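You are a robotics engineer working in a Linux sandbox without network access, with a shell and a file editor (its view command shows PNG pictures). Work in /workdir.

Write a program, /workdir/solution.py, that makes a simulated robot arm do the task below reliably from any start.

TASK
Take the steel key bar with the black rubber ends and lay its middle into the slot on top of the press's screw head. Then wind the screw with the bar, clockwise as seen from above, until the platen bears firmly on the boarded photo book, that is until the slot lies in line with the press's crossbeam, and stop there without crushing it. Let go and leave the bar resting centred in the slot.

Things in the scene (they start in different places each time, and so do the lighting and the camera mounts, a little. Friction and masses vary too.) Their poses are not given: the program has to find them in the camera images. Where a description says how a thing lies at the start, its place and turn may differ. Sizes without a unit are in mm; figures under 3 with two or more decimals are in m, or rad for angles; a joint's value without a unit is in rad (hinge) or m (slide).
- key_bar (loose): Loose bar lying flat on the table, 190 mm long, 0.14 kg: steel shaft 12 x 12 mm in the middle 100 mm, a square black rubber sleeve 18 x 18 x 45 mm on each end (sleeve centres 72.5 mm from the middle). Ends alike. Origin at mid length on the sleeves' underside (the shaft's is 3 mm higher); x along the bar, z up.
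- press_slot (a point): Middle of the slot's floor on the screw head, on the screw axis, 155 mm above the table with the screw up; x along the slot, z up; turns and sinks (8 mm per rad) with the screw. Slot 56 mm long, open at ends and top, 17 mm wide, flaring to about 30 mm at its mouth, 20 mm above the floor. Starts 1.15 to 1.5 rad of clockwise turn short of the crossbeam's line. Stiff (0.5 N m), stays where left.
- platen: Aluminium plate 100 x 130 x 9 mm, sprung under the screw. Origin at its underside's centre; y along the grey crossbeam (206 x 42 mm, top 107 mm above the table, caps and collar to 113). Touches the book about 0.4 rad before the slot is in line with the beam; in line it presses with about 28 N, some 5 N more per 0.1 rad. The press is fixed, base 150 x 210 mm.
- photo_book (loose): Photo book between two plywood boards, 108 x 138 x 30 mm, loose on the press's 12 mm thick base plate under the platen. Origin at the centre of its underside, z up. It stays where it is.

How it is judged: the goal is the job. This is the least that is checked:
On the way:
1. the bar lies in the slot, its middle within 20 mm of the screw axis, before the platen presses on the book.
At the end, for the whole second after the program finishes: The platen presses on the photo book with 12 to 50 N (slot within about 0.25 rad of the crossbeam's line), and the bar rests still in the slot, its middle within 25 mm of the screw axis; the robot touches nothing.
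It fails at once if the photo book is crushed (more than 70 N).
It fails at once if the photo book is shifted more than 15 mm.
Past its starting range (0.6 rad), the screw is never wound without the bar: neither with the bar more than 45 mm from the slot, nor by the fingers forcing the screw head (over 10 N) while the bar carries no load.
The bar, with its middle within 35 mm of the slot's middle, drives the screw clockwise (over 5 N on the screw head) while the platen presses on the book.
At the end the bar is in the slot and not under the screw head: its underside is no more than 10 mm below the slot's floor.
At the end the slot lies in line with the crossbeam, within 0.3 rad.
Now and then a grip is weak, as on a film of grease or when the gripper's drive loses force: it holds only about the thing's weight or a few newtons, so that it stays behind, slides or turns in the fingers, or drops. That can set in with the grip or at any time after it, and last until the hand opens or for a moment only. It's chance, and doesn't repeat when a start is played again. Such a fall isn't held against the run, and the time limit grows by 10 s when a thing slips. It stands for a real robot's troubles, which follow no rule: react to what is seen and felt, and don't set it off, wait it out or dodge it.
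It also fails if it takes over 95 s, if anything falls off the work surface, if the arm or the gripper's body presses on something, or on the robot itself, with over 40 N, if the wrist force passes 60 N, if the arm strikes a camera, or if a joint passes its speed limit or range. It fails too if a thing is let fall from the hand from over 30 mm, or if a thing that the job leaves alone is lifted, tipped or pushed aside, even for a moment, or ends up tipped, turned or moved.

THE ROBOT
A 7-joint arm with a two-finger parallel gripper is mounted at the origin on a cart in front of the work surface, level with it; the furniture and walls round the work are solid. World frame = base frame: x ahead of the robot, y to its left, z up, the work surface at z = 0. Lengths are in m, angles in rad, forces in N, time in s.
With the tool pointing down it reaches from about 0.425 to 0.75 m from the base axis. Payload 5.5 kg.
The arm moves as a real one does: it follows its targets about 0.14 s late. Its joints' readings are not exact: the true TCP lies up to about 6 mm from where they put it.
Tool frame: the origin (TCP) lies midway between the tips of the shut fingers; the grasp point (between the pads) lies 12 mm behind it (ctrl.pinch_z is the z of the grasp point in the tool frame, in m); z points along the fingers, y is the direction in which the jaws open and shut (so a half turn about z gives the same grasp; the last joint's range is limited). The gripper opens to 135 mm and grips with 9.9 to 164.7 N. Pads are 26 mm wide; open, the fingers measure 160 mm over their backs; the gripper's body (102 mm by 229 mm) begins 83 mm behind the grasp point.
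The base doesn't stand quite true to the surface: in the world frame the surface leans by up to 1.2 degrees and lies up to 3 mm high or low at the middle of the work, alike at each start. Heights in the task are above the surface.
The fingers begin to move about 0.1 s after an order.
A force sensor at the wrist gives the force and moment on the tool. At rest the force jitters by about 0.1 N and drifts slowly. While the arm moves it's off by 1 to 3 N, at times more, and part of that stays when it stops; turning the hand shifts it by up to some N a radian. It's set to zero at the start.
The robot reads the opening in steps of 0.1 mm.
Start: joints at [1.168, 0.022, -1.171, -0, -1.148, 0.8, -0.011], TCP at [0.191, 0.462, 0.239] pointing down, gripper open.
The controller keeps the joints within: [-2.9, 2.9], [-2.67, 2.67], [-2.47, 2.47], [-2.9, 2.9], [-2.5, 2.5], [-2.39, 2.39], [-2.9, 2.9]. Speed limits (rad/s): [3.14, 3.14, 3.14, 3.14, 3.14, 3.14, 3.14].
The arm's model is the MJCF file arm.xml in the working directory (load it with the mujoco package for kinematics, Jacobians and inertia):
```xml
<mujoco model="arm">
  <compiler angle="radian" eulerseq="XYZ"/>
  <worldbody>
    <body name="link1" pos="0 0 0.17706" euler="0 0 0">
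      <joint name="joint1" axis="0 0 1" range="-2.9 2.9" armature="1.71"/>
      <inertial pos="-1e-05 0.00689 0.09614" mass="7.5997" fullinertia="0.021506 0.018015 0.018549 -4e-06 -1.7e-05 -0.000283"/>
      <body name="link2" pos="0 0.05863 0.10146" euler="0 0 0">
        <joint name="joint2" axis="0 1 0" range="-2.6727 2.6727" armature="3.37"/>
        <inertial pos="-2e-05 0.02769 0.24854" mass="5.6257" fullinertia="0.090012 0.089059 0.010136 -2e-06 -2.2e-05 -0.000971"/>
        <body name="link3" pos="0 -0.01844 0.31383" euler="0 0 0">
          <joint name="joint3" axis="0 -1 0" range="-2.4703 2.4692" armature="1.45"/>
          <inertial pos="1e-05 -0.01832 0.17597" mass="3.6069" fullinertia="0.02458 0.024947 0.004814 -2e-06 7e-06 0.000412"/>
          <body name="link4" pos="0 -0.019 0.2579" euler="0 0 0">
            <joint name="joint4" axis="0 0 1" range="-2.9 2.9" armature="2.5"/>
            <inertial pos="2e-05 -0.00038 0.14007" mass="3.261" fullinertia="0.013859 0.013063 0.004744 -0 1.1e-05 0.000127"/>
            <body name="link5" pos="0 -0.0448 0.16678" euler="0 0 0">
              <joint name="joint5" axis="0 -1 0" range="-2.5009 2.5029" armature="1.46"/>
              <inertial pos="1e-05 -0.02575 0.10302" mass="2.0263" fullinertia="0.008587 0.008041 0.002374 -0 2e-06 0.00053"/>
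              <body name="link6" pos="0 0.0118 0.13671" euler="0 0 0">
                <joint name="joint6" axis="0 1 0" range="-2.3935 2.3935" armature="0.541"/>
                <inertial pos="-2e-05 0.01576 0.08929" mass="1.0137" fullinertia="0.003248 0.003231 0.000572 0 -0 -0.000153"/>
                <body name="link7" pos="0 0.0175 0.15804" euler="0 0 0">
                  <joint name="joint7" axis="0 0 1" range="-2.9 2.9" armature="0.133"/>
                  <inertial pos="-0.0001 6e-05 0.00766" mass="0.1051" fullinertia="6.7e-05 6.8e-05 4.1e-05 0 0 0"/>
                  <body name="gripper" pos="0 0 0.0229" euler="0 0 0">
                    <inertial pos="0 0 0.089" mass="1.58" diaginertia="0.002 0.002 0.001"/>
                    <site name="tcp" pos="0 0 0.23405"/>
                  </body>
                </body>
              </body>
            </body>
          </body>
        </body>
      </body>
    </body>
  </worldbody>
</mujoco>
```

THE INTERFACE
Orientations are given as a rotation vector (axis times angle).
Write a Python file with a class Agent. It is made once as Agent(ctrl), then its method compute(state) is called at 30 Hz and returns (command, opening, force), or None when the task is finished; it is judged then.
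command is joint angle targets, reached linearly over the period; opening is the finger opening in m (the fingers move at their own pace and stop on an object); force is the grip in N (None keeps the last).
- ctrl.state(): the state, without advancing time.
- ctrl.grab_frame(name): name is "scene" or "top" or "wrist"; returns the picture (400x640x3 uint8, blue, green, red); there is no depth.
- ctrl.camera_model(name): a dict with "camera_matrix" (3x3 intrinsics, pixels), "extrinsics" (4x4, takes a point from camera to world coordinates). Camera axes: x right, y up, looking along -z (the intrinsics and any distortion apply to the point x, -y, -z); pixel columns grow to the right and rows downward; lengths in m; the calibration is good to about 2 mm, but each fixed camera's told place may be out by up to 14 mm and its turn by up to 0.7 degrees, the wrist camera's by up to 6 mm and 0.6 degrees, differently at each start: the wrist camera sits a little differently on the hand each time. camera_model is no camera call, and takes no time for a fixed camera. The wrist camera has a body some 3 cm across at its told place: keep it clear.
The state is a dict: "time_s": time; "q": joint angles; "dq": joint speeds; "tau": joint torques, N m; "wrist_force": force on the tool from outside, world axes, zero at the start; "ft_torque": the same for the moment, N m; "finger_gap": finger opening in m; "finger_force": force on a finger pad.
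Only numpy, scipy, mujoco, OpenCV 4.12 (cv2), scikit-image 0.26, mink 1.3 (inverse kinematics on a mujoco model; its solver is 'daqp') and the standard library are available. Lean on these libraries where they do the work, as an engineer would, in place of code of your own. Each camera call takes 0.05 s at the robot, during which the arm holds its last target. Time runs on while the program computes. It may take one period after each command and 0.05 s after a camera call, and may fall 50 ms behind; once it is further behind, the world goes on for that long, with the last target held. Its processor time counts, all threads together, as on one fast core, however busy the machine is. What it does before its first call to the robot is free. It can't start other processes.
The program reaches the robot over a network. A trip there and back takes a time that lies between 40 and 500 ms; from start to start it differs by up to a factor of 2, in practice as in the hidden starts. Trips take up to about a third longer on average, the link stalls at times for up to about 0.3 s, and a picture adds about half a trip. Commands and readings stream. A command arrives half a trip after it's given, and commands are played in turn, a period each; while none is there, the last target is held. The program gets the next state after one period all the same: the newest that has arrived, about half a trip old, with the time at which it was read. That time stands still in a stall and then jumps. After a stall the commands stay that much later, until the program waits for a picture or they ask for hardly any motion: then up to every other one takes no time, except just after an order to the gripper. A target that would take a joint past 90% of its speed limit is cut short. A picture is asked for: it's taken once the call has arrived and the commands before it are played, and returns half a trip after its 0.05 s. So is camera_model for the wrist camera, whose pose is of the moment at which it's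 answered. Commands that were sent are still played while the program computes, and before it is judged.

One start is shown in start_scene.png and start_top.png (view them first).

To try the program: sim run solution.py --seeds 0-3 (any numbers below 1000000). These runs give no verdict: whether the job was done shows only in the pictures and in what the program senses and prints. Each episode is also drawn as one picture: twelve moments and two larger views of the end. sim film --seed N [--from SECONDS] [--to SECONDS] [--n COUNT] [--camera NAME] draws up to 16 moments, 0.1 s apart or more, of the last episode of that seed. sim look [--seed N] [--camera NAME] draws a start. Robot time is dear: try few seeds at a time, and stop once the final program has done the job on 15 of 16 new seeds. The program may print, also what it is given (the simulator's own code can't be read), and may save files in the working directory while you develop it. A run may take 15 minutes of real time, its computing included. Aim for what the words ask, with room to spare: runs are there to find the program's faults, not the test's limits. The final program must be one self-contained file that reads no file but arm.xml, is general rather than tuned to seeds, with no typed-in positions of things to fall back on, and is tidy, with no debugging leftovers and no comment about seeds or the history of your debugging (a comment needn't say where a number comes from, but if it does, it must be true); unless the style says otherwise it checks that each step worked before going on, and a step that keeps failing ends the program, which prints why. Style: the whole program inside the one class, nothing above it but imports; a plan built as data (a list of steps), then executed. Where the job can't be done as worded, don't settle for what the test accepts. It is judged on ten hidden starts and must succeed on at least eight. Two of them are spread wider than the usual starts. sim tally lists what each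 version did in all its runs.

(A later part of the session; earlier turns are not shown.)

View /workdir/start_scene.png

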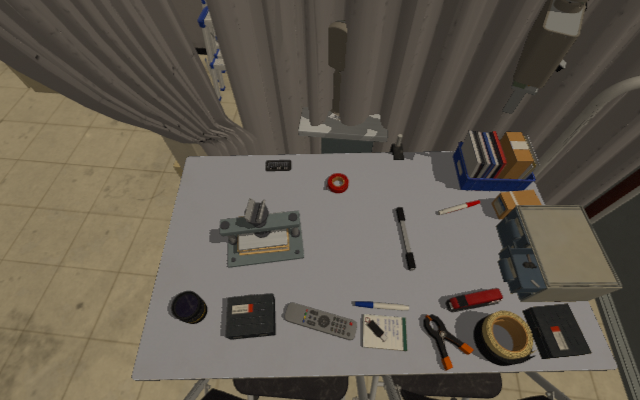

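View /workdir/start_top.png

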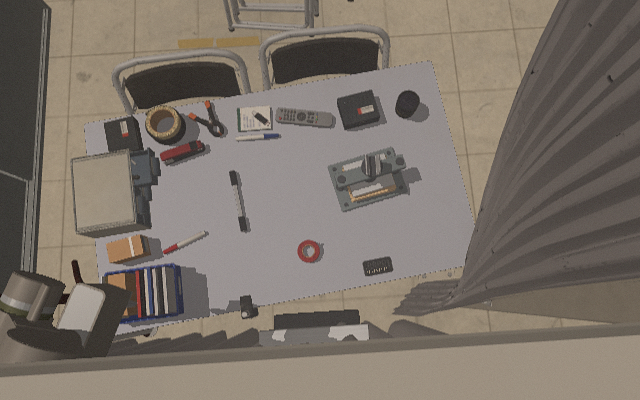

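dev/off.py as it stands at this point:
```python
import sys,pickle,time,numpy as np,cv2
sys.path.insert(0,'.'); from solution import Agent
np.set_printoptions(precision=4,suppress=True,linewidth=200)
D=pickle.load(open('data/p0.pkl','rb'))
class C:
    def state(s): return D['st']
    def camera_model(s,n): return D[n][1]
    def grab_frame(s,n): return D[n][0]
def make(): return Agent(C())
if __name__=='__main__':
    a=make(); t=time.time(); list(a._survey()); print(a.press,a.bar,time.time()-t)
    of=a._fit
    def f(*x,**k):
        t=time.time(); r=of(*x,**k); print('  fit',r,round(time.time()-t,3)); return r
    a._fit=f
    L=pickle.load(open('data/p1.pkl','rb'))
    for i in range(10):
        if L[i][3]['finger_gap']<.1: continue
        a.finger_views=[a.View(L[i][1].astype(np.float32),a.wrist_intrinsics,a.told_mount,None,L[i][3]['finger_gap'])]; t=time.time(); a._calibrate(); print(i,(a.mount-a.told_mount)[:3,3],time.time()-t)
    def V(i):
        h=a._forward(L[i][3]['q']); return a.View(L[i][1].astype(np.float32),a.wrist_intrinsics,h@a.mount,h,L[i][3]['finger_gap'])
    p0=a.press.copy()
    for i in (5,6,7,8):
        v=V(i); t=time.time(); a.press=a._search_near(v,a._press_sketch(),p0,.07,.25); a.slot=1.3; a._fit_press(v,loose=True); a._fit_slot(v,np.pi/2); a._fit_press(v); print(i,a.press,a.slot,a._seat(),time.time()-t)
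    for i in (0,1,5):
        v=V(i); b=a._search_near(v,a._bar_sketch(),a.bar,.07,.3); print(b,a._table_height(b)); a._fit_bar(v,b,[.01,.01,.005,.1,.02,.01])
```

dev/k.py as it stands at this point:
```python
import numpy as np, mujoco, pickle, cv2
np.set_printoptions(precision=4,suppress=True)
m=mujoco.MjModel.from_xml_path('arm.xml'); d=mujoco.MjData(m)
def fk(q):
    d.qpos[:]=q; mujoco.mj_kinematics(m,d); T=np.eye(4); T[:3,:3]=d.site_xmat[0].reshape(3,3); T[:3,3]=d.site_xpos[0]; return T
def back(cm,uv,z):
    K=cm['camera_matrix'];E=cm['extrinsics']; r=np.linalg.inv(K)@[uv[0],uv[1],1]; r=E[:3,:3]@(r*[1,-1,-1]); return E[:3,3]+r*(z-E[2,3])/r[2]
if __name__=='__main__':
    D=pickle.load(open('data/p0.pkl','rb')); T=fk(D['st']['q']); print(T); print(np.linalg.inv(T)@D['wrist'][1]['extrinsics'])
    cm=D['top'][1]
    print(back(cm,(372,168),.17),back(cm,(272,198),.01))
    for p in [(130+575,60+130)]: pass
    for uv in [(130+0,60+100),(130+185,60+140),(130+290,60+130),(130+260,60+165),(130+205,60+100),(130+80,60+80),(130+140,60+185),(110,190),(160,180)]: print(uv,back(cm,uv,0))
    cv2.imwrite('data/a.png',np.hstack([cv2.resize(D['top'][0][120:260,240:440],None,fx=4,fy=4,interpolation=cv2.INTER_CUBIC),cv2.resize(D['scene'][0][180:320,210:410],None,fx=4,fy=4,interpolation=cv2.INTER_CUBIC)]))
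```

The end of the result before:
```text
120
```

```bash
cd /workdir; cat >> dev/off.py <<'E'
    out=[]
    for i in (0,5,6,8,9):
        v=V(i); b=np.array([0.5464,0.1076,0.0037,0.2048,0,0]); F=a._matrix(b)
        uv=a._project(v,a._placed(F,a._bar_outline(a._placed(np.linalg.inv(F),v.camera[:3,3])))).reshape(-1,2)
        im=cv2.resize(L[i][1],None,fx=3,fy=3)
        for p in uv: cv2.circle(im,tuple(np.round((p+.5)*3-.5).astype(int).tolist()),1,(0,0,255),-1)
        c=np.clip(uv.mean(0)*3-300,0,[1320,600]).astype(int); out.append(im[c[1]:c[1]+600,c[0]:c[0]+600])
    cv2.imwrite('data/a.png',np.vstack([np.hstack(out[:3]),np.hstack(out[2:])]))
E
python dev/off.py >/dev/null
cat > dev/coarse.py <<'E'
import sys; sys.path.insert(0,'dev')
from off import *
a=make(); a.mount=np.linalg.inv(a._forward(a.q))@D['wrist'][1]['extrinsics']
from scipy.spatial.transform import Rotation as Ro
sift=cv2.SIFT_create(contrastThreshold=.02); ref={}
def feats(im): return sift.detectAndCompute(cv2.createCLAHE(2.).apply(cv2.cvtColor(im,cv2.COLOR_BGR2GRAY)),None)
import k
def cam(n,im):
    cm=D[n][1]
    if n not in ref: ref[n]=feats(D[n][0])
    k0,d0=ref[n]; k1,d1=feats(im); ms=[m for m,m2 in cv2.BFMatcher().knnMatch(d0,d1,k=2) if m.distance<.8*m2.distance]
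    P=np.array([k.back(cm,k0[m.queryIdx].pt,.015) for m in ms]); uv=np.array([k1[m.trainIdx].pt for m in ms])
    ok=(P[:,0]>.25)&(P[:,0]<.95)&(P[:,1]>-.45)&(P[:,1]<.6)
    E=cm['extrinsics']@np.diag([1,-1,-1,1]); Ei=np.linalg.inv(E)
    _,r,t,inl=cv2.solvePnPRansac(P[ok],uv[ok],cm['camera_matrix'],None,cv2.Rodrigues(Ei[:3,:3])[0],Ei[:3,3:].copy(),True,500,2.)
    T=np.eye(4); T[:3,:3]=cv2.Rodrigues(r)[0]; T[:3,3]=t.ravel()
    return a.View(im.astype(np.float32),cm['camera_matrix'],np.linalg.inv(T)@np.diag([1,-1,-1,1]),None,None)
ob=a._best
def best(s,*x):
    a.sc=s.max(); p=ob(s,*x); m=s.max(0); xs,ys=x[:2]; m[np.hypot(xs[None]-p[0],ys[:,None]-p[1])<.1]=0; a.sc2=m.max(); return p
a._best=best; out=[];R=[]
for s in range(100,160):
    vs=[cam(n,cv2.imread(f'data/looks/{n}_{s}.png')) for n in ('top','scene')]
    try:
        a.press=a._search_table(vs,a._press_sketch(),'p'); sp=(a.sc,a.sc2); a.bar=a._search_table(vs,a._bar_sketch(),'b'); sb=(a.sc,a.sc2)
    except Exception as e: print(s,e); continue
    g=a._choose_grasp(); R.append(np.r_[a.press[[0,1,3]],a.bar[[0,1,3]]])
    a.slot=1.32; a.held=np.array([.0675,0,.005,0,0,0]); h=a._hand_for(a._seat()) 
    print(s,R[-1].round(2),np.round(sp+sb,2),'clear %.3f twist %.2f r %.2f | lay r %.2f dist %.2f'%(a._clearance(g),a._wrist_twist(g),np.hypot(*g[:2]),np.hypot(*h[:2]),np.hypot(*(a.press-a.bar)[:2])))
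    im=vs[1].image.astype(np.uint8)
    for p,sk in ((a.press,a._press_sketch()),(a.bar,a._bar_sketch())):
        for u in a._project(vs[1],a._placed(a._matrix(p),sk[0][:,3])): cv2.circle(im,tuple(u.round().astype(int).tolist()),0,(0,0,255),-1)
    out.append(im[150:330,170:490])
print(np.min(R,0),np.max(R,0))
cv2.imwrite('data/b.png',np.vstack([np.hstack(out[i:i+6]) for i in range(0,len(out)//6*6,6)]))
E
python dev/coarse.py
```

View /workdir/data/a.png

View /workdir/data/b.png

```text
100 [ 0.53 -0.19  1.34  0.59  0.28  2.98] [0.33 0.23 0.76 0.53] clear 0.253 twist -0.55 r 0.71 | lay r 0.63 dist 0.47
101 [ 0.52 -0.17  1.57  0.59  0.13 -2.12] [0.35 0.26 0.79 0.59] clear 0.162 twist 0.73 r 0.65 | lay r 0.61 dist 0.31
102 [ 0.54 -0.23  1.49  0.61  0.07 -1.96] [0.3  0.24 0.76 0.53] clear 0.167 twist 0.98 r 0.65 | lay r 0.65 dist 0.31
103 [ 0.57 -0.25  1.73  0.53  0.08  2.67] [0.35 0.26 0.71 0.59] clear 0.072 twist -0.55 r 0.59 | lay r 0.69 dist 0.33
104 [ 0.56 -0.13  1.41  0.72  0.34  1.96] [0.33 0.22 0.57 0.56] clear 0.222 twist -1.53 r 0.80 | lay r 0.64 dist 0.49
105 [ 0.63 -0.05  1.57  0.57  0.17 -2.36] [0.34 0.27 0.77 0.6 ] clear 0.046 twist 0.45 r 0.65 | lay r 0.70 dist 0.22
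106 [ 0.62 -0.31  1.49  0.6   0.13  2.83] [0.34 0.24 0.78 0.55] clear 0.195 twist -0.48 r 0.67 | lay r 0.76 dist 0.44
107 [ 0.56 -0.22  1.65  0.45  0.18 -2.83] [0.32 0.23 0.66 0.57] clear 0.197 twist -0.06 r 0.55 | lay r 0.67 dist 0.42
108 [ 0.64 -0.1   1.41  0.49  0.13 -1.96] [0.31 0.23 0.69 0.59] clear 0.109 twist 0.82 r 0.55 | lay r 0.72 dist 0.28
109 [ 0.6  -0.05  1.49  0.61  0.29  2.51] [0.38 0.26 0.7  0.56] clear 0.077 twist -0.99 r 0.71 | lay r 0.66 dist 0.34
110 [ 0.54 -0.17  1.49  0.49  0.18  2.91] [0.31 0.23 0.61 0.57] clear 0.108 twist -0.53 r 0.58 | lay r 0.64 dist 0.35
111 [ 0.5  -0.29  1.65  0.58  0.11  3.14] [0.37 0.26 0.74 0.57] clear 0.194 twist -0.17 r 0.65 | lay r 0.64 dist 0.40
112 [ 0.49 -0.11  1.34  0.61  0.11  2.12] [0.41 0.27 0.82 0.57] clear 0.014 twist -1.10 r 0.65 | lay r 0.57 dist 0.25
113 [ 0.61 -0.1   1.65  0.71  0.34  1.96] [0.35 0.22 0.56 0.51] clear 0.188 twist -1.54 r 0.79 | lay r 0.69 dist 0.46
114 [ 0.53 -0.28  1.65  0.58  0.16 -1.34] [0.33 0.27 0.78 0.58] clear 0.300 twist 1.43 r 0.61 | lay r 0.66 dist 0.44
115 [ 0.54 -0.15  1.73  0.54  0.18  2.91] [0.39 0.24 0.69 0.56] clear 0.102 twist -0.50 r 0.63 | lay r 0.62 dist 0.33
116 [ 0.62 -0.06  1.81  0.6   0.25  2.98] [0.37 0.25 0.76 0.63] clear 0.087 twist -0.50 r 0.71 | lay r 0.69 dist 0.31
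117 [ 0.52 -0.24  1.49  0.71  0.41 -0.55] [0.29 0.22 0.53 0.51] clear 0.479 twist 1.97 r 0.79 | lay r 0.64 dist 0.68
118 [ 0.62  0.01  1.41  0.56  0.24 -0.86] [0.37 0.25 0.76 0.7 ] clear 0.112 twist 1.76 r 0.60 | lay r 0.68 dist 0.24
119 [ 0.59 -0.26  1.41  0.72  0.33  1.96] [0.32 0.24 0.54 0.52] clear 0.346 twist -1.53 r 0.80 | lay r 0.71 dist 0.61
120 [ 0.5  -0.07  1.57  0.52  0.22  2.83] [0.35 0.25 0.78 0.58] clear 0.065 twist -0.64 r 0.62 | lay r 0.58 dist 0.29
121 [ 0.63 -0.16  1.57  0.59  0.09 -2.43] [0.36 0.25 0.73 0.56] clear 0.078 twist 0.50 r 0.66 | lay r 0.72 dist 0.26
122 [ 0.56 -0.09  1.57  0.52  0.26 -2.43] [0.27 0.26 0.66 0.56] clear 0.179 twist 0.22 r 0.65 | lay r 0.63 dist 0.36
123 [ 0.56 -0.21  1.34  0.72  0.24 -2.59] [0.29 0.27 0.65 0.64] clear 0.319 twist 0.21 r 0.82 | lay r 0.67 dist 0.48
124 [ 0.5  -0.21  1.65  0.51  0.13  2.83] [0.35 0.25 0.78 0.58] clear 0.108 twist -0.50 r 0.58 | lay r 0.61 dist 0.34
125 [ 0.62 -0.1   1.41  0.49  0.04  0.94] [0.32 0.24 0.62 0.51] clear 0.036 twist -2.16 r 0.45 | lay r 0.70 dist 0.19
126 [ 0.56 -0.15  1.81  0.48  0.21  2.83] [0.32 0.24 0.64 0.58] clear 0.113 twist -0.66 r 0.57 | lay r 0.64 dist 0.37
127 [ 0.52 -0.18  1.81  0.55  0.15  2.91] [0.41 0.24 0.76 0.53] clear 0.115 twist -0.45 r 0.63 | lay r 0.61 dist 0.33
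128 [ 0.57 -0.04  1.49  0.68  0.07 -1.49] [0.38 0.25 0.77 0.59] clear 0.025 twist 1.43 r 0.69 | lay r 0.63 dist 0.16
129 [ 0.58 -0.21  1.73  0.67  0.13 -1.65] [0.31 0.25 0.78 0.66] clear 0.213 twist 1.20 r 0.70 | lay r 0.68 dist 0.35
130 [ 0.6  -0.32  1.49  0.55  0.11  1.88] [0.29 0.25 0.7  0.57] clear 0.198 twist -1.33 r 0.57 | lay r 0.75 dist 0.43
131 [ 0.59 -0.07  1.41  0.55  0.16 -2.91] [0.36 0.25 0.8  0.57] clear 0.020 twist -0.04 r 0.64 | lay r 0.66 dist 0.24
132 [ 0.46 -0.21  1.73  0.81  0.33  0.94] [0.36 0.27 0.58 0.53] clear 0.391 twist -2.53 r 0.80 | lay r 0.57 dist 0.64
133 [ 0.53 -0.19  1.57  0.61  0.28 -1.34] [0.34 0.26 0.75 0.55] clear 0.331 twist 1.28 r 0.69 | lay r 0.63 dist 0.47
134 [ 0.58 -0.15  1.73  0.54  0.17  2.98] [0.43 0.27 0.8  0.57] clear 0.095 twist -0.42 r 0.63 | lay r 0.67 dist 0.33
135 [ 0.48 -0.15  1.81  0.66  0.19 -1.49] [0.33 0.23 0.73 0.53] clear 0.241 twist 1.27 r 0.70 | lay r 0.57 dist 0.38
136 [ 0.58 -0.17  1.49  0.43  0.22  2.91] [0.33 0.25 0.73 0.58] clear 0.161 twist -0.63 r 0.54 | lay r 0.68 dist 0.42
137 [ 0.59 -0.11  1.65  0.56  0.13 -3.06] [0.39 0.26 0.74 0.59] clear 0.023 twist -0.14 r 0.65 | lay r 0.66 dist 0.24
138 [ 0.49 -0.21  1.81  0.59  0.18  2.59] [0.45 0.26 0.76 0.53] clear 0.164 twist -0.77 r 0.67 | lay r 0.60 dist 0.40
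139 [ 0.52 -0.15  1.34  0.6   0.21  2.83] [0.41 0.27 0.77 0.61] clear 0.145 twist -0.59 r 0.69 | lay r 0.61 dist 0.37
140 [ 0.54 -0.19  1.49  0.63  0.14 -1.49] [0.31 0.24 0.63 0.57] clear 0.198 twist 1.33 r 0.66 | lay r 0.64 dist 0.34
141 [ 0.53 -0.13  1.41  0.56  0.1  -0.39] [0.32 0.23 0.55 0.54] clear 0.042 twist 2.50 r 0.51 | lay r 0.61 dist 0.23
142 [ 0.44 -0.3   1.81  0.51  0.11  3.14] [0.35 0.23 0.61 0.58] clear 0.195 twist -0.18 r 0.59 | lay r 0.59 dist 0.41
143 [ 0.6  -0.15  1.65  0.6   0.15  2.75] [0.35 0.23 0.65 0.54] clear 0.060 twist -0.58 r 0.67 | lay r 0.69 dist 0.30
144 [ 0.65 -0.09  1.34  0.61  0.16 -1.49] [0.36 0.24 0.79 0.54] clear 0.120 twist 1.29 r 0.64 | lay r 0.72 dist 0.26
145 [ 0.65 -0.09  1.41  0.58  0.15 -2.28] [0.38 0.25 0.82 0.59] clear 0.081 twist 0.55 r 0.66 | lay r 0.72 dist 0.25
146 [ 0.46 -0.22  1.49  0.58  0.11  2.75] [0.29 0.23 0.68 0.52] clear 0.130 twist -0.52 r 0.65 | lay r 0.58 dist 0.35
147 [ 0.56 -0.15  1.57  0.42  0.28 -2.98] [0.32 0.25 0.61 0.6 ] clear 0.229 twist -0.38 r 0.57 | lay r 0.65 dist 0.45
148 [ 0.49 -0.2   1.57  0.54  0.16 -2.36] [0.36 0.22 0.71 0.53] clear 0.207 twist 0.45 r 0.62 | lay r 0.60 dist 0.36
149 [ 0.49 -0.17  1.73  0.59  0.19  2.83] [0.37 0.25 0.79 0.58] clear 0.157 twist -0.56 r 0.67 | lay r 0.59 dist 0.37
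150 [ 0.55 -0.09  1.49  0.55  0.19  3.06] [0.36 0.24 0.75 0.57] clear 0.061 twist -0.38 r 0.64 | lay r 0.63 dist 0.28
151 [ 0.43 -0.25  1.73  0.66  0.15 -1.65] [0.26 0.23 0.69 0.53] clear 0.331 twist 1.17 r 0.70 | lay r 0.56 dist 0.46
152 [ 0.38 -0.28  1.57  0.56  0.29  2.12] [0.36 0.23 0.8  0.56] clear 0.326 twist -1.39 r 0.64 | lay r 0.54 dist 0.60
153 [ 0.52 -0.25  1.73  0.58  0.05  2.04] [0.31 0.23 0.74 0.55] clear 0.043 twist -1.08 r 0.61 | lay r 0.64 dist 0.31
154 [ 0.54 -0.25  1.41  0.61  0.19  2.36] [0.32 0.23 0.75 0.57] clear 0.180 twist -1.00 r 0.67 | lay r 0.66 dist 0.45
155 [ 0.55 -0.11  1.65  0.59  0.09  2.83] [0.39 0.24 0.68 0.58] clear 0.018 twist -0.41 r 0.67 | lay r 0.63 dist 0.20
156 [ 0.58 -0.32  1.34  0.71  0.42 -0.55] [0.31 0.22 0.57 0.57] clear 0.552 twist 1.97 r 0.79 | lay r 0.73 dist 0.75
157 [ 0.49 -0.12  1.41  0.6   0.2   2.83] [0.36 0.23 0.74 0.59] clear 0.121 twist -0.57 r 0.69 | lay r 0.57 dist 0.34
158 [ 0.56 -0.12  1.57  0.53  0.22  2.83] [0.35 0.24 0.7  0.54] clear 0.097 twist -0.63 r 0.63 | lay r 0.64 dist 0.34
159 [ 0.51 -0.14  1.49  0.71  0.34  1.96] [0.29 0.25 0.58 0.55] clear 0.251 twist -1.54 r 0.79 | lay r 0.59 dist 0.52
[ 0.384  -0.322   1.3352  0.42    0.038  -3.0631] [0.648  0.01   1.8064 0.808  0.422  3.1416]
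```

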